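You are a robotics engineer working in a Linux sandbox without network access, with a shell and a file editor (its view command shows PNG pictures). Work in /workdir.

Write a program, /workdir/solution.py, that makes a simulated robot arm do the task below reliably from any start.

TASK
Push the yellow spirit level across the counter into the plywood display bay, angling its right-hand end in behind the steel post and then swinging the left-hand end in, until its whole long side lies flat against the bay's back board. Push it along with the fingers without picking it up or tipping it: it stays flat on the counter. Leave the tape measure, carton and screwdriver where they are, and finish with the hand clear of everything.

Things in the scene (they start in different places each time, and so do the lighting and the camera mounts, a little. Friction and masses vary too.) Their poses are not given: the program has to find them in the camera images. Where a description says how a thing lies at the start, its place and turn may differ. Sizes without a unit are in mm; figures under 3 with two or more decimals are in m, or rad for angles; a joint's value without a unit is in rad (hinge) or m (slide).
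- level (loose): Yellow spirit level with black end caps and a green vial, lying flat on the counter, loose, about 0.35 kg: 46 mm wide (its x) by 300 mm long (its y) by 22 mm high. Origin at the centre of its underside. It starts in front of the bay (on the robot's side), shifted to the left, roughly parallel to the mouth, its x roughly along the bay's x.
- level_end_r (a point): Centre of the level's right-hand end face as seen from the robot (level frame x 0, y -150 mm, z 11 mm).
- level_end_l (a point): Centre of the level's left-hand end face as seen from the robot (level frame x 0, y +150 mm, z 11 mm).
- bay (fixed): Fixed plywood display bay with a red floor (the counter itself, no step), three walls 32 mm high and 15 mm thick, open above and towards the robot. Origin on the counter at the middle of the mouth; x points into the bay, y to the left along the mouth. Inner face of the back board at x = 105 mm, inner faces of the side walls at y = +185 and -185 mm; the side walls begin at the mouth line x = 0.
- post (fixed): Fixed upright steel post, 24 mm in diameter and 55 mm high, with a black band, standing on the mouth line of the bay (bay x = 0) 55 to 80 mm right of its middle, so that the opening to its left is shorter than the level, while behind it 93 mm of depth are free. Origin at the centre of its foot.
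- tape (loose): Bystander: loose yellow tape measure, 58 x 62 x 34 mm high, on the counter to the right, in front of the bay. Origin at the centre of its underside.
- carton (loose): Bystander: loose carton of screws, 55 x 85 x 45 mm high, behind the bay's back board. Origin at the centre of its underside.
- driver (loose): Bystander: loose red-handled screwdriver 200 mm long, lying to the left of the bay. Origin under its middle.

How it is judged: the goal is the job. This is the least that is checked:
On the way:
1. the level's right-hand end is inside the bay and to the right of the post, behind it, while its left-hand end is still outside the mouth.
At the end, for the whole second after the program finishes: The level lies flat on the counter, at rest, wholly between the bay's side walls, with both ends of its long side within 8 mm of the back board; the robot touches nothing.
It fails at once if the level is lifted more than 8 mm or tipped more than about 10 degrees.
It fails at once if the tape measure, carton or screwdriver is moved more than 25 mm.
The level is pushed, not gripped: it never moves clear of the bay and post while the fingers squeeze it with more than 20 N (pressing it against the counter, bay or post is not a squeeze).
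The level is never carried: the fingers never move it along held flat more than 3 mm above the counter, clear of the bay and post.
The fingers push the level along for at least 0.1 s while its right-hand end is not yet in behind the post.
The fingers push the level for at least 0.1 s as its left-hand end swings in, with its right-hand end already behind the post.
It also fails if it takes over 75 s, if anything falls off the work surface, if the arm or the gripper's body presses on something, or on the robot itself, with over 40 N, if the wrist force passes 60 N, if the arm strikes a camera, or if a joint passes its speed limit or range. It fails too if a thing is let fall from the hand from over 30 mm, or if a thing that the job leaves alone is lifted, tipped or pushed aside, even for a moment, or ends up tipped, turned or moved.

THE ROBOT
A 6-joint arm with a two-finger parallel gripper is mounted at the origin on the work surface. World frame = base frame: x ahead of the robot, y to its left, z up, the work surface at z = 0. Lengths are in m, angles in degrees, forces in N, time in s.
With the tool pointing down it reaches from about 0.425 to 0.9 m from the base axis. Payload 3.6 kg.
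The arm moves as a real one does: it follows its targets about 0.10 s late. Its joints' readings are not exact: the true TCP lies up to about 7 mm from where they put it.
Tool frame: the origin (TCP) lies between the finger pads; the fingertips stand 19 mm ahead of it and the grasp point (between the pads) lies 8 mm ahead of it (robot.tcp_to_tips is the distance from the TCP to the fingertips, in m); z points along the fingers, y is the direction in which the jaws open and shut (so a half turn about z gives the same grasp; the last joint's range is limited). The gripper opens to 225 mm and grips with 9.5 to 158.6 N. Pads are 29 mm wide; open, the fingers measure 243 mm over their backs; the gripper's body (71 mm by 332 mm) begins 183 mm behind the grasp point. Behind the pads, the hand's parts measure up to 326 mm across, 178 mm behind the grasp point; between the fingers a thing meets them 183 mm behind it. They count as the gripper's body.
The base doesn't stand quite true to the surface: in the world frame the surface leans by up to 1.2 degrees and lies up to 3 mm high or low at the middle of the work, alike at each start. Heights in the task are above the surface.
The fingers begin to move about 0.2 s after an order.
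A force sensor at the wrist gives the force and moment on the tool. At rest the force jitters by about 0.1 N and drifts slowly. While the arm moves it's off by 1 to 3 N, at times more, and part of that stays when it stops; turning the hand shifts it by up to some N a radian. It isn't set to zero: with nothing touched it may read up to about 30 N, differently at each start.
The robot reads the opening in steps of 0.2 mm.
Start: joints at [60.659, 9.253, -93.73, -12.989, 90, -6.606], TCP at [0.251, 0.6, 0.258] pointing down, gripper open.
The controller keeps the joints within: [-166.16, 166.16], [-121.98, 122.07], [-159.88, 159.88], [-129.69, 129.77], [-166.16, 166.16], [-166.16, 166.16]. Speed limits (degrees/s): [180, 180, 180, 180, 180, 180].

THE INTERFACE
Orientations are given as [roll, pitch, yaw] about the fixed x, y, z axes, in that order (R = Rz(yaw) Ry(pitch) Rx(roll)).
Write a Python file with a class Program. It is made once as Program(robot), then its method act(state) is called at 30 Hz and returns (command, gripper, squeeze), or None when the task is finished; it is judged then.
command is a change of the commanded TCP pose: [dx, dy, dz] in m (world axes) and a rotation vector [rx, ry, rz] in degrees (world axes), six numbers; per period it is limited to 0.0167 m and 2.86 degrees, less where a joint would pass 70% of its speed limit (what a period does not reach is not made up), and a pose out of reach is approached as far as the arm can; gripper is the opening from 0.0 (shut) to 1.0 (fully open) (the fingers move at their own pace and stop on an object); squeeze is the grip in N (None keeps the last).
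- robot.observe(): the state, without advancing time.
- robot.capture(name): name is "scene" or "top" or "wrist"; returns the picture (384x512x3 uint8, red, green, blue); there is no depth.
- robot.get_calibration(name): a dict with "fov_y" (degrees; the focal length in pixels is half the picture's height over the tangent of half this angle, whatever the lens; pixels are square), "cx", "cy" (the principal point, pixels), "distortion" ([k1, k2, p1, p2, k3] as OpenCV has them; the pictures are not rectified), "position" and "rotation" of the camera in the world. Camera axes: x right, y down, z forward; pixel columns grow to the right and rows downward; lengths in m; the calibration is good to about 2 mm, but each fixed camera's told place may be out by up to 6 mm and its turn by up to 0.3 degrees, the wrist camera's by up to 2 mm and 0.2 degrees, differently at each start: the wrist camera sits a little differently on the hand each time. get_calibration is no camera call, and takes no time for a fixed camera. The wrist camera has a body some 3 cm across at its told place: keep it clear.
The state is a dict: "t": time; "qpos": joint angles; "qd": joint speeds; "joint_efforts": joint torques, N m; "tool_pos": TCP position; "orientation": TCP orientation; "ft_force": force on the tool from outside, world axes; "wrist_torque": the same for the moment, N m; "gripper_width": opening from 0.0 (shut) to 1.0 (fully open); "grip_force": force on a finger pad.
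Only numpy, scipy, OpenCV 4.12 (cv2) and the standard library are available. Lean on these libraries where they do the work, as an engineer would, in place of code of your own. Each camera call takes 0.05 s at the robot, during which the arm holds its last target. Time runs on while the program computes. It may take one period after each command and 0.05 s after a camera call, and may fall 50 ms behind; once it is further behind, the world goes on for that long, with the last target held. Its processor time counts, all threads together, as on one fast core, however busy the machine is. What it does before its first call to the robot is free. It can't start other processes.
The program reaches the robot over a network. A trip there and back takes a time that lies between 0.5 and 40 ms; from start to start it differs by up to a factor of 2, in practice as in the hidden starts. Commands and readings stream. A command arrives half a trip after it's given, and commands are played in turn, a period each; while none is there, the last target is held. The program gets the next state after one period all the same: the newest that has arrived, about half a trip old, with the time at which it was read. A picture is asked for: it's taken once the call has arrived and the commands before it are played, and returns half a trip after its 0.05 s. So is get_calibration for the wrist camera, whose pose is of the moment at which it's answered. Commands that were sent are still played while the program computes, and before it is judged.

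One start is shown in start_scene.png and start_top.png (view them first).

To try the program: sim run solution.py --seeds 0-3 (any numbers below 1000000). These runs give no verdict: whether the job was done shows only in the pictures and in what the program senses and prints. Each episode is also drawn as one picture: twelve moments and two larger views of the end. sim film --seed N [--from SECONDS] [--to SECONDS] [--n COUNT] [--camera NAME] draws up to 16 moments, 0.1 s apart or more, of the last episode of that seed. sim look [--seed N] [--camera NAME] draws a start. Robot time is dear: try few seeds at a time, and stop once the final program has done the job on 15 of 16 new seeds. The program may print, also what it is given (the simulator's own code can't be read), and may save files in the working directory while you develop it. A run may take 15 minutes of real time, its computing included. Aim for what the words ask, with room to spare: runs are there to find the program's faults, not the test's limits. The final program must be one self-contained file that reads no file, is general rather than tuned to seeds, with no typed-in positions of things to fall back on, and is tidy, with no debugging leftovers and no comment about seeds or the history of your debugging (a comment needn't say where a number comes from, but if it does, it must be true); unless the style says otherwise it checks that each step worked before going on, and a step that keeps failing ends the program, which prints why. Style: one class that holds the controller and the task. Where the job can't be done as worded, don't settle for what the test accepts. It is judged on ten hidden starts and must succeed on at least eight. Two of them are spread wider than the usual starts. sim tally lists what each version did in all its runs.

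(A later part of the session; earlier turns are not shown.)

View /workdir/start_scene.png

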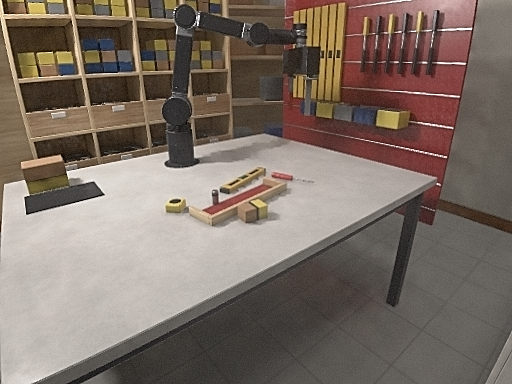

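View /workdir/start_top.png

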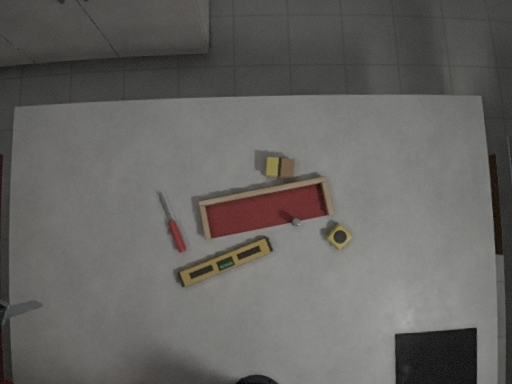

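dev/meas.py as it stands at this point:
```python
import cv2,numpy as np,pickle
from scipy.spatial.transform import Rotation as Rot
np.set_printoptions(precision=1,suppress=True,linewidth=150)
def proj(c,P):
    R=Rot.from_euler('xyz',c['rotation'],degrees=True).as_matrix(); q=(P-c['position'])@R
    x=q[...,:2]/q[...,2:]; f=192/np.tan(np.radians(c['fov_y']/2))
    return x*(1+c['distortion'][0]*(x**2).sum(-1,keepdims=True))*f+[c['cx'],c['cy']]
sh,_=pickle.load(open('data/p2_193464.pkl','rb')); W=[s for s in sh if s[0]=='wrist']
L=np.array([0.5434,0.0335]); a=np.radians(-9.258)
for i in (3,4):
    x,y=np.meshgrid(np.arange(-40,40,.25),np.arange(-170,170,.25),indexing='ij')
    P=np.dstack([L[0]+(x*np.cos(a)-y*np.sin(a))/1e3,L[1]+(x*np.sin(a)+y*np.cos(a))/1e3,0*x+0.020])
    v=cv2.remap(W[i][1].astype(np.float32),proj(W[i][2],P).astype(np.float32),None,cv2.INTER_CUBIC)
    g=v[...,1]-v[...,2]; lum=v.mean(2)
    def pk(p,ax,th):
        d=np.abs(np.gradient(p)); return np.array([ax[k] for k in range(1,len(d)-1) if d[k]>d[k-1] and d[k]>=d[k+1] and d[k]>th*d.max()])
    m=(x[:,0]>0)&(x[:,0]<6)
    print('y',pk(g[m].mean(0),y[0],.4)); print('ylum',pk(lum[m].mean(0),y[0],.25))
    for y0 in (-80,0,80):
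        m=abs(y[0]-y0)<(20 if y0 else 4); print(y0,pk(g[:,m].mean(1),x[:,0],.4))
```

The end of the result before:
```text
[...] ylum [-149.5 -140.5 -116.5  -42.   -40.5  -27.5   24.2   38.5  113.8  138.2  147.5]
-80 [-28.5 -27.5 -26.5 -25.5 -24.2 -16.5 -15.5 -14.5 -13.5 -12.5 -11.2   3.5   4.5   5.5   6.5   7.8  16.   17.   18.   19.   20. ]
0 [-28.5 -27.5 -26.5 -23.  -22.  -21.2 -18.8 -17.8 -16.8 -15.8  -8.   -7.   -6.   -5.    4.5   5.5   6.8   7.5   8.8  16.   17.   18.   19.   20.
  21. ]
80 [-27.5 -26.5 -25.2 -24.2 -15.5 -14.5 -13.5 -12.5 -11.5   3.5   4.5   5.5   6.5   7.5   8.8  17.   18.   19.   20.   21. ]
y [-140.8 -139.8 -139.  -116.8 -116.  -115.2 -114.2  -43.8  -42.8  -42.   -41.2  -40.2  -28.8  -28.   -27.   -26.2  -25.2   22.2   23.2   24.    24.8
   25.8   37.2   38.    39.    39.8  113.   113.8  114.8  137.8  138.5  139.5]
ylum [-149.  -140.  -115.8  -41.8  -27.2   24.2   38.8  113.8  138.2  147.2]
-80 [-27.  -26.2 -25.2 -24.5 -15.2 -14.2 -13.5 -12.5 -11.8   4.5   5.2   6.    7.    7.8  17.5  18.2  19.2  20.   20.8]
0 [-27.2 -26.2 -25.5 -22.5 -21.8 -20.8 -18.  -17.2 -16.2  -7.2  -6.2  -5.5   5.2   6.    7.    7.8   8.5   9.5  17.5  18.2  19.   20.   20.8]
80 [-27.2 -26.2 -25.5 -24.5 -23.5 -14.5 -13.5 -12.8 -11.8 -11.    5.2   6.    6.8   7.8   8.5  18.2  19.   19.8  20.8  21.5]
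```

```bash
cd /workdir; cat > solution.py <<'E'
"""Push a spirit level in behind a post and flat against the back board of a display bay.

The top camera finds the bay and the level roughly. From then on the wrist camera measures both,
by fitting their edges, before and after every push. The pushes are:
  angle  two spread fingers turn the right-hand end into the opening left of the post,
  slide  the shut fingers push on the left-hand end until the right-hand end is behind the post,
  swing  two spread fingers bring the left-hand end in and seat the level by feel.

Lengths are in m and angles in rad. A planar pose is (x, y, yaw) in the bay's frame.
"""
import itertools
from collections import deque

import cv2
import numpy as np
from scipy.ndimage import map_coordinates
from scipy.optimize import least_squares
from scipy.spatial.transform import Rotation

RATE = 30
TIME_LIMIT = 70.0
ATTEMPTS = 3

# The level, and the dark markings on its top face.
HALF_WIDTH, HALF_LENGTH, LEVEL_HEIGHT = 0.023, 0.150, 0.022
CAP_START, PANEL_START, PANEL_END, PANEL_HALF_WIDTH = 0.141, 0.0408, 0.1162, 0.010
WINDOW_HALF_LENGTH = 0.026

# The bay and the post.
BAY_DEPTH, BAY_HALF_SPAN, WALL_HEIGHT, WALL_THICKNESS = 0.105, 0.185, 0.032, 0.015
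POST_RADIUS, POST_HEIGHT = 0.012, 0.055
POST_SEARCH = np.arange(-0.095, -0.040, 0.0005)

# The hand. Heights are those of the fingertips above the counter.
MAX_OPENING, FINGER_HALF_WIDTH, FINGER_THICKNESS = 0.225, 0.015, 0.009
FINGER_LENGTH, BODY_HALF_WIDTH, BODY_HALF_LENGTH = 0.189, 0.036, 0.166
SURVEY_HEIGHT, HOVER_HEIGHT, PUSH_HEIGHT = 0.200, 0.075, 0.009
SQUEEZE = 15.0
STANDOFF = 0.012
FREE_SPEED, LOWER_SPEED, PUSH_SPEED, SEAT_SPEED = 0.25, 0.08, 0.045, 0.004
TURN_SPEED = np.radians(50)
BLOCKED_FORCE, SEAT_FORCE = 14.0, 7.0

# Colour contrasts, as weights on red, green and blue.
REDNESS = np.float32([1, -1, 0])
YELLOWNESS = np.float32([0, 1, -1])


class Program:
    class Failure(Exception):
        """A step cannot be done; the message says why."""

    def __init__(self, robot):
        self.robot = robot
        self.state = None
        self.forces = deque(maxlen=5)
        self.opening = MAX_OPENING
        self.bay = None      # 4x4 frame of the bay in the world
        self.level = None    # planar pose
        self.post = None     # (x, y) in the bay's frame
        self.driver = None   # (x, y) points of the screwdriver's handle in the bay's frame
        self.steps = self.run()

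    def act(self, state):
        self.state = state
        self.forces.append(state["ft_force"])
        command = next(self.steps, None)
        return None if command is None else (command, self.opening / MAX_OPENING, SQUEEZE)

    # ---------------------------------------------------------------- the task

    def run(self):
        try:
            yield from self.survey()
            yield from self.repeat(self.make_room, self.has_room, "move the level clear of the post")
            yield from self.repeat(self.angle_in, self.is_aimed, "angle the level into the opening")
            yield from self.repeat(self.slide_in, self.is_threaded, "slide the level behind the post")
            yield from self.repeat(self.swing_in, self.is_seated, "seat the level on the back board")
            print("Done: the ends are %.1f and %.1f mm from the back board."
                  % tuple(1000 * self.board_gaps()))
        except self.Failure as failure:
            print(f"Stopped: {failure}.")
        yield from self.withdraw()

    def repeat(self, step, is_done, aim):
        """Run a step until the camera confirms that it worked."""
        for attempt in itertools.count():
            if is_done():
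                return
            if attempt == ATTEMPTS:
                raise self.Failure(f"could not {aim} in {ATTEMPTS} attempts")
            if self.state["t"] > TIME_LIMIT - 10:
                raise self.Failure(f"no time left to {aim}")
            yield from step()

    def survey(self):
        """Find the bay, the level, the post and the screwdriver."""
        top = self.take_picture("top")
        self.bay = self.frame((*top["eye"][:2], 0))
        self.locate_bay(top, reach=0.36, turn=45, cell=0.004)
        self.locate_level(top, (-0.10, 0.10, 0), reach=0.20, turn=45, cell=0.004)
        yield from self.move((self.level[0], self.level[1] / 2, 0), SURVEY_HEIGHT, FREE_SPEED)
        view = self.take_picture("wrist")
        self.locate_bay(view, reach=0.03, turn=3, cell=0.002)
        self.locate_level(view, self.level, reach=0.03, turn=6, cell=0.002)
        self.refine(view, shift_prior=0.02, tilt_prior=0.02)
        self.locate_post(view)
        self.locate_driver(view)

    def make_room(self):
        """Push the level to the left until its right-hand end can pass the post."""
        distance = 0.020 - self.room_beside_post()
        yield from self.engage(lambda: self.end_grip(-1), 0.0)
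        yield from self.push(self.offset(self.end_grip(-1)[0], 0, distance))
        yield from self.release(0, -1)

    def angle_in(self):
        """Turn the level about its left-hand end onto the line that leads behind the post."""
        spread = 0.190
        yield from self.engage(self.side_grip, spread)
        goal = self.entry_pose()
        yield from self.push(self.side_grip(self.offset(goal, -0.004, 0))[0])
        yield from self.push_on(goal)
        yield from self.release(-1, 0)

    def slide_in(self):
        """Push on the left-hand end until the level is opposite the middle of the bay."""
        yield from self.engage(lambda: self.end_grip(1), 0.0)
        goal = self.offset(self.level, 0, -self.level[1] / np.cos(self.level[2]))
        yield from self.push(self.end_grip(1, goal)[0])
        yield from self.release(0, 1)

    def swing_in(self):
        """Turn the level about its right-hand end and press it lightly against the back board."""
        spread = 0.100
        beside_post = self.post[1] + POST_RADIUS + 0.035 - self.level[1]
        along = max(beside_post, 0.0) + spread / 2
        yield from self.engage(lambda: self.side_grip(along=along), spread)
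        right_end = self.offset(self.level, 0, -HALF_LENGTH)
        goal = np.array([BAY_DEPTH - HALF_WIDTH - 0.006, right_end[1] + HALF_LENGTH, 0])
        yield from self.push(self.side_grip(goal, along)[0])
        travel = min(self.board_gaps().mean(), 0.010) + 0.004
        yield from self.move(self.offset(self.hand_pose(), travel, 0), PUSH_HEIGHT, SEAT_SPEED,
                             SEAT_FORCE, steady=True)
        yield from self.release(-1, 0)

    def has_room(self):
        return self.room_beside_post() > 0.008

    def is_aimed(self):
        """The level would pass the post, and get its left-hand end past the side wall."""
        normal = self.axes(self.level[2])[0]
        post, _, board = self.entry_clearances(self.level[2], self.level[:2] @ normal)
        return post > 0.002 and board > -0.006 and self.level[2] > 0.1

    def is_threaded(self):
        """The right-hand end is behind the post and the left-hand end can swing past the wall."""
        right_end = self.offset(self.level, 0, -HALF_LENGTH)
        behind = right_end[0] > POST_RADIUS and right_end[1] < self.post[1] - POST_RADIUS
        return behind and right_end[1] + 2 * HALF_LENGTH < BAY_HALF_SPAN - 0.012

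    def is_seated(self):
        inside = np.abs(self.corners(self.level)[:, 1]).max() < BAY_HALF_SPAN
        return inside and self.board_gaps().max() < 0.003

    # ---------------------------------------------------------------- geometry

    @staticmethod
    def axes(yaw):
        """The x and y axes of a planar pose, as rows."""
        return np.array([[np.cos(yaw), np.sin(yaw)], [-np.sin(yaw), np.cos(yaw)]])

    def offset(self, pose, dx, dy):
        """A planar pose moved along its own axes."""
        return np.append(pose[:2] + np.array([dx, dy]) @ self.axes(pose[2]), pose[2])

    def frame(self, pose):
        """The 4x4 frame of a planar pose."""
        frame = np.eye(4)
        frame[:2, :2], frame[:2, 3] = self.axes(pose[2]).T, pose[:2]
        return frame

    @staticmethod
    def transform(frame, points):
        return points @ frame[:3, :3].T + frame[:3, 3]

    def corners(self, pose):
        """The level's corners: far left, far right, near left, near right."""
        return np.array([self.offset(pose, x * HALF_WIDTH, y * HALF_LENGTH)[:2]
                         for x in (1, -1) for y in (1, -1)])

    def board_gaps(self):
        return BAY_DEPTH - self.corners(self.level)[:2, 0]

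    def entry_clearances(self, yaw, reach):
        """Room at the post, the left wall and the back board for a level that slides to the
        middle of the bay along the line of points p with p . (cos yaw, sin yaw) = reach."""
        cos, sin = np.cos(yaw), np.sin(yaw)
        post = reach - HALF_WIDTH - self.post[1] * sin - POST_RADIUS
        wall = BAY_HALF_SPAN * sin - reach - HALF_WIDTH
        board = BAY_DEPTH - reach / cos - HALF_LENGTH * sin - HALF_WIDTH * cos
        return post, wall, board

    def entry_pose(self):
        """The pose to slide in from: the line with most room that pushing forward can reach."""
        yaw, reach = np.meshgrid(np.radians(np.arange(14, 24, 0.25)), np.arange(0, 0.05, 0.0005))
        normal = np.dstack([np.cos(yaw), np.sin(yaw)])
        clearances = list(self.entry_clearances(yaw, reach))
        if len(self.driver):
            clearances.append((normal @ self.driver.T).min(axis=2) - reach - HALF_WIDTH - 0.005)
        left_end = self.offset(self.level, 0, HALF_LENGTH)[:2]
        advance = reach - normal @ left_end
        best = np.argmax(np.min(clearances, axis=0) + 0.5 * np.minimum(advance, 0))
        left_end = np.append(left_end, yaw.flat[best])
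        return self.offset(left_end, advance.flat[best], -HALF_LENGTH)

    def room_beside_post(self):
        """How far left of the post the right-hand end crosses the mouth when angled in."""
        path = np.linspace(self.level, self.entry_pose(), 30)
        corners = np.array([self.corners(pose)[1::2] for pose in path]).reshape(-1, 2)
        passing = corners[np.abs(corners[:, 0]) < 2 * POST_RADIUS]
        return passing[:, 1].min(initial=np.inf) - self.post[1] - POST_RADIUS

    def side_grip(self, level=None, along=0.0):
        """Hand poses touching the level's near side, and standing off from it."""
        level = self.level if level is None else level
        touch = self.offset(level, -HALF_WIDTH - FINGER_HALF_WIDTH, along)
        return touch, self.offset(touch, -STANDOFF, 0)

    def end_grip(self, side, level=None):
        """Poses of the shut hand touching the left (1) or right (-1) end, and standing off."""
        level = self.level if level is None else level
        touch = self.offset(level, 0, side * (HALF_LENGTH + FINGER_THICKNESS))
        return touch, self.offset(touch, 0, side * STANDOFF)

    # ---------------------------------------------------------------- motion

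    def tool_frame(self):
        frame = np.eye(4)
        frame[:3, :3] = Rotation.from_euler("xyz", self.state["orientation"], degrees=True).as_matrix()
        frame[:3, 3] = self.state["tool_pos"]
        return frame

    def hand_pose(self):
        tool = np.linalg.inv(self.bay) @ self.tool_frame()
        return np.array([tool[0, 3], tool[1, 3], np.arctan2(tool[1, 0], tool[0, 0])])

    def engage(self, grip, opening):
        """Hover over the start of a push, measure again and lower the fingers beside the level."""
        self.opening = opening
        yield from self.move(grip()[1], HOVER_HEIGHT, FREE_SPEED)
        for _ in range(3 * RATE):
            if abs(self.state["gripper_width"] * MAX_OPENING - opening) < 0.002:
                break
            yield np.zeros(6)
        else:
            raise self.Failure("the fingers did not reach their opening")
        self.look(self.level)
        if not (yield from self.move(grip()[1], PUSH_HEIGHT, LOWER_SPEED, BLOCKED_FORCE)):
            raise self.Failure("the fingers met something on the way down")
        if np.linalg.norm(self.hand_pose()[:2] - grip()[1][:2]) > 0.005:
            raise self.Failure("the level is out of the arm's reach")

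    def push(self, hand_goal):
        """Push to a hand pose, or until blocked, and measure where the level went."""
        hold = np.linalg.inv(self.frame(self.hand_pose())) @ self.frame(self.level)
        yield from self.move(hand_goal, PUSH_HEIGHT, PUSH_SPEED, BLOCKED_FORCE)
        self.look(self.offset(self.hand_pose(), *hold[:2, 3]))

    def push_on(self, goal):
        """With both fingers on the level's near side, push on by what is seen to be missing."""
        missing = (goal - self.level)[:2] @ self.axes(goal[2])[0]
        if missing > 0.001:
            yield from self.push(self.offset(self.hand_pose(), min(missing, 0.008), 0))

    def release(self, dx, dy):
        """Back away from the level along the hand's own axes, rise and measure."""
        clear = self.offset(self.hand_pose(), 0.008 * dx, 0.008 * dy)
        yield from self.move(clear, PUSH_HEIGHT, PUSH_SPEED, BLOCKED_FORCE)
        yield from self.move(clear, HOVER_HEIGHT, FREE_SPEED)
        self.look(self.level)

    def withdraw(self):
        rise = SURVEY_HEIGHT - self.state["tool_pos"][2]
        if rise > 0:
            yield from self.glide(np.array([0, 0, rise]), np.zeros(3), FREE_SPEED)

    def move(self, pose, height, speed, force_limit=np.inf, steady=False):
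        """Move the hand, upright on the counter, to a planar pose. False if a force stopped it."""
        goal = self.bay @ self.frame(pose) @ np.diag([1, -1, -1, 1])
        goal[:3, 3] += self.bay[:3, 2] * (height + self.robot.tcp_to_tips)
        tool = self.tool_frame()
        turn = Rotation.from_matrix(goal[:3, :3] @ tool[:3, :3].T).as_rotvec()
        return (yield from self.glide(goal[:3, 3] - tool[:3, 3], turn, speed, force_limit, steady))

    def glide(self, shift, turn, speed, force_limit=np.inf, steady=False):
        """Play a straight move from rest to rest. On passing the force limit, take back the
        commands that the lagging arm has yet to follow, and return False."""
        duration = max(np.linalg.norm(shift) / speed, np.linalg.norm(turn) / TURN_SPEED)
        progress = np.linspace(0, 1, int(RATE * (duration + 0.3)) + 1)
        if not steady:
            progress = (1 - np.cos(np.pi * progress)) / 2
        commands = np.outer(np.diff(progress), np.append(shift, np.degrees(turn)))
        commands = np.vstack([commands, np.zeros((9, 6))])
        rest_force = np.mean(self.forces, axis=0)
        for sent, command in enumerate(commands, 1):
            yield command
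            if np.linalg.norm(self.state["ft_force"] - rest_force) > force_limit:
                yield from [-commands[max(sent - 6, 0):sent].sum(axis=0) / 2] * 2
                yield from np.zeros((9, 6))
                return False
        return True

    # ---------------------------------------------------------------- vision

    def take_picture(self, camera):
        """An undistorted picture's colour contrasts, with its projection from the world."""
        picture = self.robot.capture(camera)
        calibration = self.robot.get_calibration(camera)
        focal = picture.shape[0] / 2 / np.tan(np.radians(calibration["fov_y"]) / 2)
        lens = np.array([[focal, 0, calibration["cx"]], [0, focal, calibration["cy"]], [0, 0, 1]])
        picture = cv2.undistort(picture.astype(np.float32), lens, np.array(calibration["distortion"]))
        picture = cv2.GaussianBlur(picture, (0, 0), 0.7)
        rotation = Rotation.from_euler("xyz", calibration["rotation"], degrees=True).as_matrix()
        eye = np.array(calibration["position"])
        view = {"red": picture @ REDNESS, "yellow": picture @ YELLOWNESS, "eye": eye,
                "projection": lens @ rotation.T @ np.column_stack([np.eye(3), -eye]),
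                "hidden": np.zeros(picture.shape[:2], np.uint8)}
        if camera == "wrist":
            self.mask_hand(view)
        return view

    @staticmethod
    def project(view, frame, points):
        matrix = view["projection"] @ frame
        pixels = points @ matrix[:, :3].T + matrix[:, 3]
        return pixels[:, :2] / pixels[:, 2:]

    def draw_box(self, mask, view, frame, xs, ys, zs):
        """Fill a box's outline in a mask, with a margin of a few pixels."""
        pixels = self.project(view, frame, np.array(list(itertools.product(xs, ys, zs))))
        outline = cv2.convexHull(np.round(pixels).astype(np.int32))
        cv2.fillConvexPoly(mask, outline, 1)
        cv2.polylines(mask, [outline], True, 1, thickness=7)

    def mask_hand(self, view):
        tool, tip = self.tool_frame(), self.robot.tcp_to_tips
        root = tip - FINGER_LENGTH
        pad = self.state["gripper_width"] * MAX_OPENING / 2
        for side in (1, -1):
            self.draw_box(view["hidden"], view, tool, (-FINGER_HALF_WIDTH, FINGER_HALF_WIDTH),
                          (side * pad, side * (pad + FINGER_THICKNESS + 0.002)), (root, tip))
        self.draw_box(view["hidden"], view, tool, (-BODY_HALF_WIDTH, BODY_HALF_WIDTH),
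                      (-BODY_HALF_LENGTH, BODY_HALF_LENGTH), (root - 0.02, root))
        for colour in ("red", "yellow"):
            view[colour][view["hidden"] > 0] = 0

    @staticmethod
    def grid(half_x, half_y, cell):
        """Coordinates of a centred grid whose columns run along x and rows along y."""
        columns, rows = round(half_x / cell), round(half_y / cell)
        return np.meshgrid(np.arange(-columns, columns + 1) * cell, np.arange(-rows, rows + 1) * cell)

    def plan_view(self, view, colour, pose, height, x, y):
        """A colour contrast resampled on a grid in a level plane about a planar pose."""
        cell = x[0, 1] - x[0, 0]
        to_plane = np.array([[cell, 0, x[0, 0]], [0, cell, y[0, 0]], [0, 0, height], [0, 0, 1]])
        homography = view["projection"] @ self.bay @ self.frame(pose) @ to_plane
        return cv2.warpPerspective(view[colour], homography, x.shape[::-1],
                                   flags=cv2.INTER_LINEAR | cv2.WARP_INVERSE_MAP)

    def match(self, view, colour, template, height, guess, reach, turn, cell, name):
        """The planar pose, within reach (m) and turn (degrees) of a guess, that fits a template."""
        x, y = self.grid(template.shape[1] // 2 * cell + reach, template.shape[0] // 2 * cell + reach, cell)
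        template = template.astype(np.float32)
        best_score, best_pose = -1, None
        for angle in np.radians(np.arange(-turn, turn + 1, 1.5)):
            pose = np.add(guess, (0, 0, angle))
            plan = self.plan_view(view, colour, pose, height, x, y)
            scores = cv2.matchTemplate(plan, template, cv2.TM_CCOEFF)
            _, score, _, (column, row) = cv2.minMaxLoc(scores)
            if score > best_score:
                patch = plan[row:row + template.shape[0], column:column + template.shape[1]]
                centre = row + template.shape[0] // 2, column + template.shape[1] // 2
                best_score, best_pose = score, self.offset(pose, x[centre], y[centre])
                likeness = np.corrcoef(patch.ravel(), template.ravel())[0, 1]
        if not likeness > 0.4:
            raise self.Failure(f"cannot find the {name} in the picture")
        return best_pose

    def locate_bay(self, view, reach, turn, cell):
        x, y = self.grid(BAY_DEPTH / 2 + 0.03, BAY_HALF_SPAN + 0.03, cell)
        floor = (np.abs(x) < BAY_DEPTH / 2) & (np.abs(y) < BAY_HALF_SPAN)
        centre = self.match(view, "red", floor, 0, (BAY_DEPTH / 2, 0, 0), reach, turn, cell, "bay")
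        self.bay = self.bay @ self.frame(self.offset(centre, -BAY_DEPTH / 2, 0))

    def locate_level(self, view, guess, reach, turn, cell):
        x, y = np.abs(self.grid(HALF_WIDTH + 0.01, HALF_LENGTH + 0.01, cell))
        panel = (x < PANEL_HALF_WIDTH) & (y > PANEL_START) & (y < PANEL_END)
        window = (x < PANEL_HALF_WIDTH) & (y < WINDOW_HALF_LENGTH)
        paint = (x < HALF_WIDTH) & (y < CAP_START) & ~panel & ~window
        self.level = self.match(view, "yellow", paint, LEVEL_HEIGHT, guess, reach, turn, cell, "level")

    def locate_post(self, view):
        """Search the mouth line for the rim of the post's top against the red floor."""
        angles = np.radians(np.arange(-70, 71, 10))
        rim = np.column_stack([np.cos(angles), np.sin(angles), np.zeros_like(angles)])
        scores = []
        for y in POST_SEARCH:
            outside, inside = (self.sample(view["red"], self.project(
                view, self.bay, (POST_RADIUS + step) * rim + (0, y, POST_HEIGHT))) for step in (0.002, -0.002))
            scores.append(np.mean(outside - inside) / max(outside.max(), 1))
        if max(scores) < 0.15:
            raise self.Failure("cannot find the post in the picture")
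        self.post = np.array([0, POST_SEARCH[np.argmax(scores)]])

    def locate_driver(self, view):
        """Outline whatever is as red as the bay's floor, left of the bay."""
        x, y = self.grid(0.12, 0.08, 0.002)
        centre = np.array([0, BAY_HALF_SPAN + WALL_THICKNESS + 0.09, 0])
        floor = np.median(self.plan_view(view, "red", (BAY_DEPTH / 2, 0, 0), 0, x / 4, y))
        red, yellow = (self.plan_view(view, colour, centre, 0.012, x, y) for colour in ("red", "yellow"))
        handle = ((red > floor / 2) & (yellow < red / 3)).astype(np.uint8)
        handle = cv2.morphologyEx(handle, cv2.MORPH_OPEN, np.ones((3, 3)))
        outline = cv2.morphologyEx(handle, cv2.MORPH_GRADIENT, np.ones((3, 3))) & handle > 0
        self.driver = np.column_stack([x[outline], y[outline]]) + centre[:2]

    def look(self, expected):
        """Measure the level near where it is expected, and touch up the bay's frame."""
        view = self.take_picture("wrist")
        self.locate_level(view, expected, reach=0.04, turn=12, cell=0.002)
        self.refine(view, shift_prior=0.001, tilt_prior=0.001)

    @staticmethod
    def sample(image, pixels):
        return map_coordinates(image, [pixels[..., 1], pixels[..., 0]], order=1, cval=np.nan)

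    @staticmethod
    def edge(axis, at, start, stop, height, outward):
        """Rows of (point, normal) along a straight edge that crosses an axis (0 or 1) at `at`.
        The normal points along that axis, away from the coloured side."""
        rows = np.zeros((max(round(abs(stop - start) / 0.006), 4), 6))
        rows[:, axis], rows[:, 1 - axis] = at, np.linspace(start, stop, len(rows))
        rows[:, 2], rows[:, 3 + axis] = height, outward
        return rows

    def level_edges(self, eye):
        """Edges of the yellow paint on the top face, for an eye in the level's frame."""
        edges = []
        for side in (1, -1):
            edges.append(self.edge(1, side * CAP_START, -0.018, 0.018, LEVEL_HEIGHT, side))
            edges.append(self.edge(1, side * PANEL_END, -0.007, 0.007, LEVEL_HEIGHT, -side))
            edges.append(self.edge(1, side * PANEL_START, -0.007, 0.007, LEVEL_HEIGHT, side))
            for half in (1, -1):
                edges.append(self.edge(0, side * PANEL_HALF_WIDTH, half * (PANEL_START + 0.004),
                                       half * (PANEL_END - 0.004), LEVEL_HEIGHT, -side))
            if side * eye[0] < HALF_WIDTH:
                edges.append(self.edge(0, side * HALF_WIDTH, -0.135, 0.135, LEVEL_HEIGHT, side))
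        return np.vstack(edges)

    def floor_edges(self, eye):
        """Edges of the red floor: a wall bounds it with its foot, or with its top if seen from behind."""
        span, depth = BAY_HALF_SPAN - 0.012, BAY_DEPTH - 0.012
        edges = [self.edge(0, 0, -span, span, 0, -1),
                 self.edge(0, BAY_DEPTH, -span, span, WALL_HEIGHT * (eye[0] > BAY_DEPTH), 1)]
        for side in (1, -1):
            height = WALL_HEIGHT * (side * eye[1] > BAY_HALF_SPAN)
            edges.append(self.edge(1, side * BAY_HALF_SPAN, 0.012, depth, height, side))
        return np.vstack(edges)

    def find_edges(self, view, colour, hidden, frame, edges, search):
        """Where the colour falls most steeply along each edge point's normal, within `search`
        pixels. Returns model points, pixels and image normals, and the share that was found."""
        points, normals = edges[:, :3], edges[:, 3:]
        pixels = self.project(view, frame, points)
        across = self.project(view, frame, points + 0.001 * normals) - pixels
        along = self.project(view, frame, points + 0.001 * np.cross((0, 0, 1), normals)) - pixels
        normals = along[:, ::-1] * (1, -1) / np.linalg.norm(along, axis=1, keepdims=True)
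        normals *= np.sign(np.sum(normals * across, axis=1, keepdims=True))
        steps = np.arange(-search - 1, search + 2)
        lines = pixels[:, None] + steps[:, None] * normals[:, None]
        visible = self.sample(hidden.astype(np.float32), lines).max(axis=1) == 0
        points, pixels, normals = points[visible], pixels[visible], normals[visible]
        fall = -np.gradient(self.sample(view[colour], lines[visible]), axis=1)
        peak = fall[:, 1:-1].argmax(axis=1) + 1
        before, top, after = (fall[np.arange(len(peak)), peak + i] for i in (-1, 0, 1))
        found = (top > 4) & (top > before) & (top >= after)
        shift = steps[peak] + (after - before) / np.maximum(2 * (2 * top - before - after), 1e-6)
        return points[found], (pixels + shift[:, None] * normals)[found], normals[found]

    def refine(self, view, shift_prior, tilt_prior):
        """Fit the bay's frame and the level's pose in it to the edges in a wrist picture.
        The priors say how far the bay's frame may be off."""
        start = self.bay
        prior = np.array([shift_prior] * 3 + [tilt_prior] * 2 + [3 * tilt_prior])

        def frames(parameters):
            change = np.eye(4)
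            change[:3, 3], change[:3, :3] = parameters[:3], cv2.Rodrigues(parameters[3:6])[0]
            return start @ change, start @ change @ self.frame(parameters[6:])

        def misfits(parameters):
            return [np.sum((self.project(view, frame, points) - pixels) * normals, axis=1)
                    for frame, (points, pixels, normals) in zip(frames(parameters), found)]

        parameters = np.append(np.zeros(6), self.level)
        for search in (6, 3):
            bay, level = frames(parameters)
            covered = view["hidden"].copy()
            self.draw_box(covered, view, level, (-HALF_WIDTH, HALF_WIDTH),
                          (-HALF_LENGTH, HALF_LENGTH), (0, LEVEL_HEIGHT))
            floor_edges = self.floor_edges(self.transform(np.linalg.inv(bay), view["eye"]))
            level_edges = self.level_edges(self.transform(np.linalg.inv(level), view["eye"]))
            found = (self.find_edges(view, "red", covered, bay, floor_edges, search),
                     self.find_edges(view, "yellow", view["hidden"], level, level_edges, search))
            parameters = least_squares(lambda p: np.concatenate([*misfits(p), 0.5 * p[:6] / prior]),
                                       parameters, loss="soft_l1", f_scale=0.4, x_scale=0.001,
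                                       ftol=1e-4, max_nfev=20).x
        if np.sum(np.abs(misfits(parameters)[1]) < 1) < 30:
            raise self.Failure("the level's edges do not fit the picture")
        self.bay, self.level = frames(parameters)[0], parameters[6:]
E
cat > dev/off.py <<'E'
import sys,pickle,time,numpy as np,cv2
sys.path.insert(0,'/workdir'); from solution import *
np.set_printoptions(precision=1,suppress=True,linewidth=170)
class Fake:
    tcp_to_tips=0.019
    def capture(s,n): return s.cur[1]
    def get_calibration(s,n): return s.cur[2]
def show(p):
    return 'bay %s %s lev %s'%(p.bay[:3,3]*1e3,np.round(Rotation.from_matrix(p.bay[:3,:3]).as_euler('xyz',degrees=True),2).tolist(),p.level*[1e3,1e3,57.3])
def overlay(p,v,im):
    im=cv2.resize(im[...,::-1],None,fx=2,fy=2); m=cv2.resize(v['hidden'],None,fx=2,fy=2)>0; im[m]=im[m]//2+np.uint8([60,0,0])
    L=p.bay@p.frame(p.level)
    P=[p.project(v,p.bay,p.floor_edges(p.transform(np.linalg.inv(p.bay),v['eye']))[:,:3]),p.project(v,L,p.level_edges(p.transform(np.linalg.inv(L),v['eye']))[:,:3])]
    a=np.linspace(0,6.28,14)
    if p.post is not None: P.append(p.project(v,p.bay,np.c_[.012*np.cos(a),p.post[1]+.012*np.sin(a),0*a+.055]))
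    if p.driver is not None and len(p.driver): P.append(p.project(v,p.bay,np.c_[p.driver,0*p.driver[:,0]+.012]))
    for q in np.vstack(P): cv2.circle(im,tuple(np.round((q*2+.5)*8).astype(int).tolist()),10,(0,255,0),-1,cv2.LINE_AA,3)
    return im
if __name__=='__main__':
    sh,_=pickle.load(open('data/p2_193464.pkl','rb')); r=Fake(); p=Program(r)
    def pic(s): r.cur=s; p.state=s[3]; return p.take_picture(s[0])
    t=time.process_time(); top=pic(sh[2]); p.bay=p.frame((*top['eye'][:2],0)); p.locate_bay(top,.36,45,.004); p.locate_level(top,(-.1,.1,0),.2,45,.004); print(show(p),time.process_time()-t)
    W=[s for s in sh if s[0]=='wrist'][1:]; ims=[]
    for i,s in enumerate(W[:7]):
        t=time.process_time(); v=pic(s)
        try:
            if i==0:
                p.locate_bay(v,.03,3,.002); p.locate_level(v,p.level,.03,6,.002); print(show(p)); p.refine(v,.02,.02); p.locate_post(v); p.locate_driver(v); print(p.post*1e3,p.driver.min(0)*1e3,p.entry_pose()*[1e3,1e3,57.3],p.room_beside_post())
            else: p.look(p.level)
        except p.Failure as e: print(e)
        print(show(p),round(time.process_time()-t,2)); ims.append(overlay(p,v,s[1]))
    cv2.imwrite('pics/o.png',np.vstack([np.hstack([ims[0],ims[3]]),np.hstack([ims[5],ims[1]])]))
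    # spread of starts, with one start's calibration
    for k in range(10,34):
        p=Program(r); top=pic(('top',cv2.imread(f'data/top_{k}.png')[...,::-1],sh[2][2],sh[2][3])); p.bay=p.frame((*top['eye'][:2],0)); p.locate_bay(top,.36,45,.004); p.locate_level(top,(-.1,.1,0),.2,45,.004)
        p.locate_driver(top); p.post=np.array([0,-.055]); e=p.entry_pose()
        h=p.transform(p.bay,np.r_[p.side_grip()[1][:2],0]); d=p.driver[p.driver[:,0].argmin()] if len(p.driver) else 0
        print(k,show(p),'r %.0f'%(1e3*np.linalg.norm(h)),'drv',d*1e3,'entry',e*[1e3,1e3,57.3],1e3*np.array(p.entry_clearances(e[2],e[:2]@p.axes(e[2])[0])),'adv %.0f room %.0f'%(1e3*(p.offset(e,0,.15)-p.offset(p.level,0,.15))[0],1e3*p.room_beside_post()))
E
OMP_NUM_THREADS=1 OPENBLAS_NUM_THREADS=1 python3 dev/off.py
```

View /workdir/pics/o.png

```text
bay [ 595.4 -147.     0. ] [0.0, 0.0, -12.0] lev [-91.2 160.5   3. ] 0.11580100200000004
bay [ 597.1 -139.1    0. ] [0.0, 0.0, -12.0] lev [-91.1 156.5   1.5]
[  0.  -57.5] [ -6. 278.] [-31.2 177.7  18.3] 0.07001255217257972
bay [ 596.  -143.5  -16.7] [1.66, 1.81, -11.71] lev [-94.1 163.2   2.1] 0.06
bay [ 597.5 -141.3  -15.6] [1.62, 1.76, -11.66] lev [-94.1 162.4   2.1] 0.05
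bay [ 597.5 -145.5  -14.1] [1.6, 1.76, -11.62] lev [-94.  162.6   2. ] 0.05
bay [ 597.9 -145.6  -13.3] [1.47, 1.75, -11.57] lev [-93.9 162.9   2. ] 0.05
bay [ 597.5 -145.8  -13.3] [1.43, 1.75, -11.63] lev [-93.9 163.    2.1] 0.05
bay [ 596.4 -146.9  -11.1] [1.42, 1.7, -11.68] lev [-93.6 162.9   1.9] 0.05
bay [ 599.7 -144.6  -12.3] [1.4, 1.67, -11.79] lev [-94.8 162.5   2.3] 0.06
10 bay [ 582.5 -188.1    0. ] [0.0, 0.0, -10.5] lev [-80.9 144.9  12. ] r 480 drv [  6. 274.] entry [-25.6 162.3  18.3] [8.7 8.4 8.3] adv 40 room 48
11 bay [ 595.4 -147.     0. ] [0.0, 0.0, -12.0] lev [-91.2 160.5   3. ] r 492 drv [ -4. 284.] entry [-29.9 175.2  18.3] [8.7 8.4 8.3] adv 22 room 64
12 bay [561.5 -13.7   0. ] [0.0, 0.0, -9.0] lev [-93.7 159.7  -6. ] r 478 drv [-10. 254.] entry [-27.4 167.6  18.3] [8.7 8.4 8.3] adv 4 room 59
13 bay [624.7  59.5   0. ] [0.0, 0.0, -6.0] lev [-100.  172.    0.] r 551 drv [  0. 250.] entry [-33.4 186.   18.3] [8.7 8.4 8.3] adv 20 room 77
14 bay [686.   20.8   0. ] [0.0, 0.0, 6.0] lev [-83.  139.8  10.5] r 558 drv [-16. 266.] entry [-24.1 157.7  18.3] [8.7 8.4 8.3] adv 39 room 43
15 bay [676.7 -36.2   0. ] [0.0, 0.0, -13.5] lev [-91.  134.6  12. ] r 582 drv [ 10. 260.] entry [-23.5 155.9  18.3] [8.7 8.4 8.3] adv 52 room 40
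16 bay [554.5 -38.6   0. ] [0.0, 0.0, -3.0] lev [-78.8 122.9  -3. ] r 443 drv [-12. 282.] entry [-15.9 132.9  18.3] [8.7 8.4 8.3] adv 8 room 22
17 bay [577.  -88.3   0. ] [0.0, 0.0, -6.0] lev [-88. 156.   0.] r 463 drv [-24. 258.] entry [-31.1 167.   19. ] [ 7.9 12.2  8. ] adv 8 room 57
18 bay [638.5 -21.2   0. ] [0.0, 0.0, -12.0] lev [-88. 144.   0.] r 554 drv [  2. 244.] entry [-23.9 157.2  18.3] [8.7 8.4 8.3] adv 17 room 46
19 bay [594.5  41.3   0. ] [0.0, 0.0, -12.0] lev [-87.9 132.2  15. ] r 521 drv [ 10. 238.] entry [-22.7 153.5  18.3] [8.7 8.4 8.3] adv 57 room 38
20 bay [626.  -64.9   0. ] [0.0, 0.0, -1.5] lev [-81.9 139.3   9. ] r 503 drv [-28. 256.] entry [-30.2 155.1  19.8] [ 7.6 15.5  7.2] adv 25 room 42
21 bay [583.3  35.5   0. ] [0.0, 0.0, -10.5] lev [-96. 168.   0.] r 522 drv [-16. 282.] entry [-31.9 181.2  18.3] [8.7 8.4 8.3] adv 17 room 72
22 bay [565.6 -83.8   0. ] [0.0, 0.0, 3.0] lev [-79.9 130.9   7.5] r 431 drv [ 12. 302.] entry [-20.8 147.6  18.3] [8.7 8.4 8.3] adv 32 room 33
23 bay [644.6  26.6   0. ] [0.0, 0.0, -12.0] lev [-90.7 152.6   3. ] r 575 drv [  4. 248.] entry [-27.4 167.9  18.3] [8.7 8.4 8.3] adv 24 room 57
24 bay [633.3 -62.7   0. ] [0.0, 0.0, -3.0] lev [-98.4 157.2  10.5] r 502 drv [-20. 274.] entry [-30.8 178.1  18.3] [8.7 8.4 8.3] adv 48 room 66
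25 bay [ 631.9 -166.8    0. ] [0.0, 0.0, -3.0] lev [-80.  124.   10.5] r 511 drv [-10. 252.] entry [-19.1 142.7  18.3] [8.7 8.4 8.3] adv 41 room 26
26 bay [ 624.  -204.9    0. ] [0.0, 0.0, 3.0] lev [-95.8 148.5   4.5] r 476 drv [ 10. 246.] entry [-27.  166.6  18.3] [8.7 8.4 8.3] adv 34 room 54
27 bay [ 634.8 -227.1    0. ] [0.0, 0.0, -6.0] lev [-88.9 136.3   1.5] r 517 drv [ -4. 300.] entry [-22.1 151.6  18.3] [8.7 8.4 8.3] adv 24 room 40
28 bay [648.2   5.4   0. ] [0.0, 0.0, -12.0] lev [-76. 144.   0.] r 581 drv [-28. 270.] entry [-26.1 152.5  19. ] [ 7.9 12.2  8. ] adv 1 room 42
29 bay [691.7 -68.2   0. ] [0.0, 0.0, -6.0] lev [-94.1 129.9  12. ] r 566 drv [  8. 302.] entry [-22.4 152.6  18.3] [8.7 8.4 8.3] adv 56 room 37
30 bay [545.9 -88.9   0. ] [0.0, 0.0, 3.0] lev [-95.1 135.9  -1.5] r 396 drv [  8. 276.] entry [-21.8 150.7  18.3] [8.7 8.4 8.3] adv 22 room 40
31 bay [ 638.4 -119.1    0. ] [0.0, 0.0, -3.0] lev [-92.5 165.5   7.5] r 507 drv [ 10. 276.] entry [-32.3 182.6  18.3] [8.7 8.4 8.3] adv 33 room 71
32 bay [ 715.2 -135.1    0. ] [0.0, 0.0, -4.5] lev [-85.7 164.4   1.5] r 594 drv [-20. 308.] entry [-30.1 176.   18.3] [8.7 8.4 8.3] adv 12 room 66
33 bay [ 582.3 -138.5    0. ] [0.0, 0.0, -9.0] lev [-92. 132.   0.] r 463 drv [ -4. 252.] entry [-20.8 147.5  18.3] [8.7 8.4 8.3] adv 24 room 36
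```

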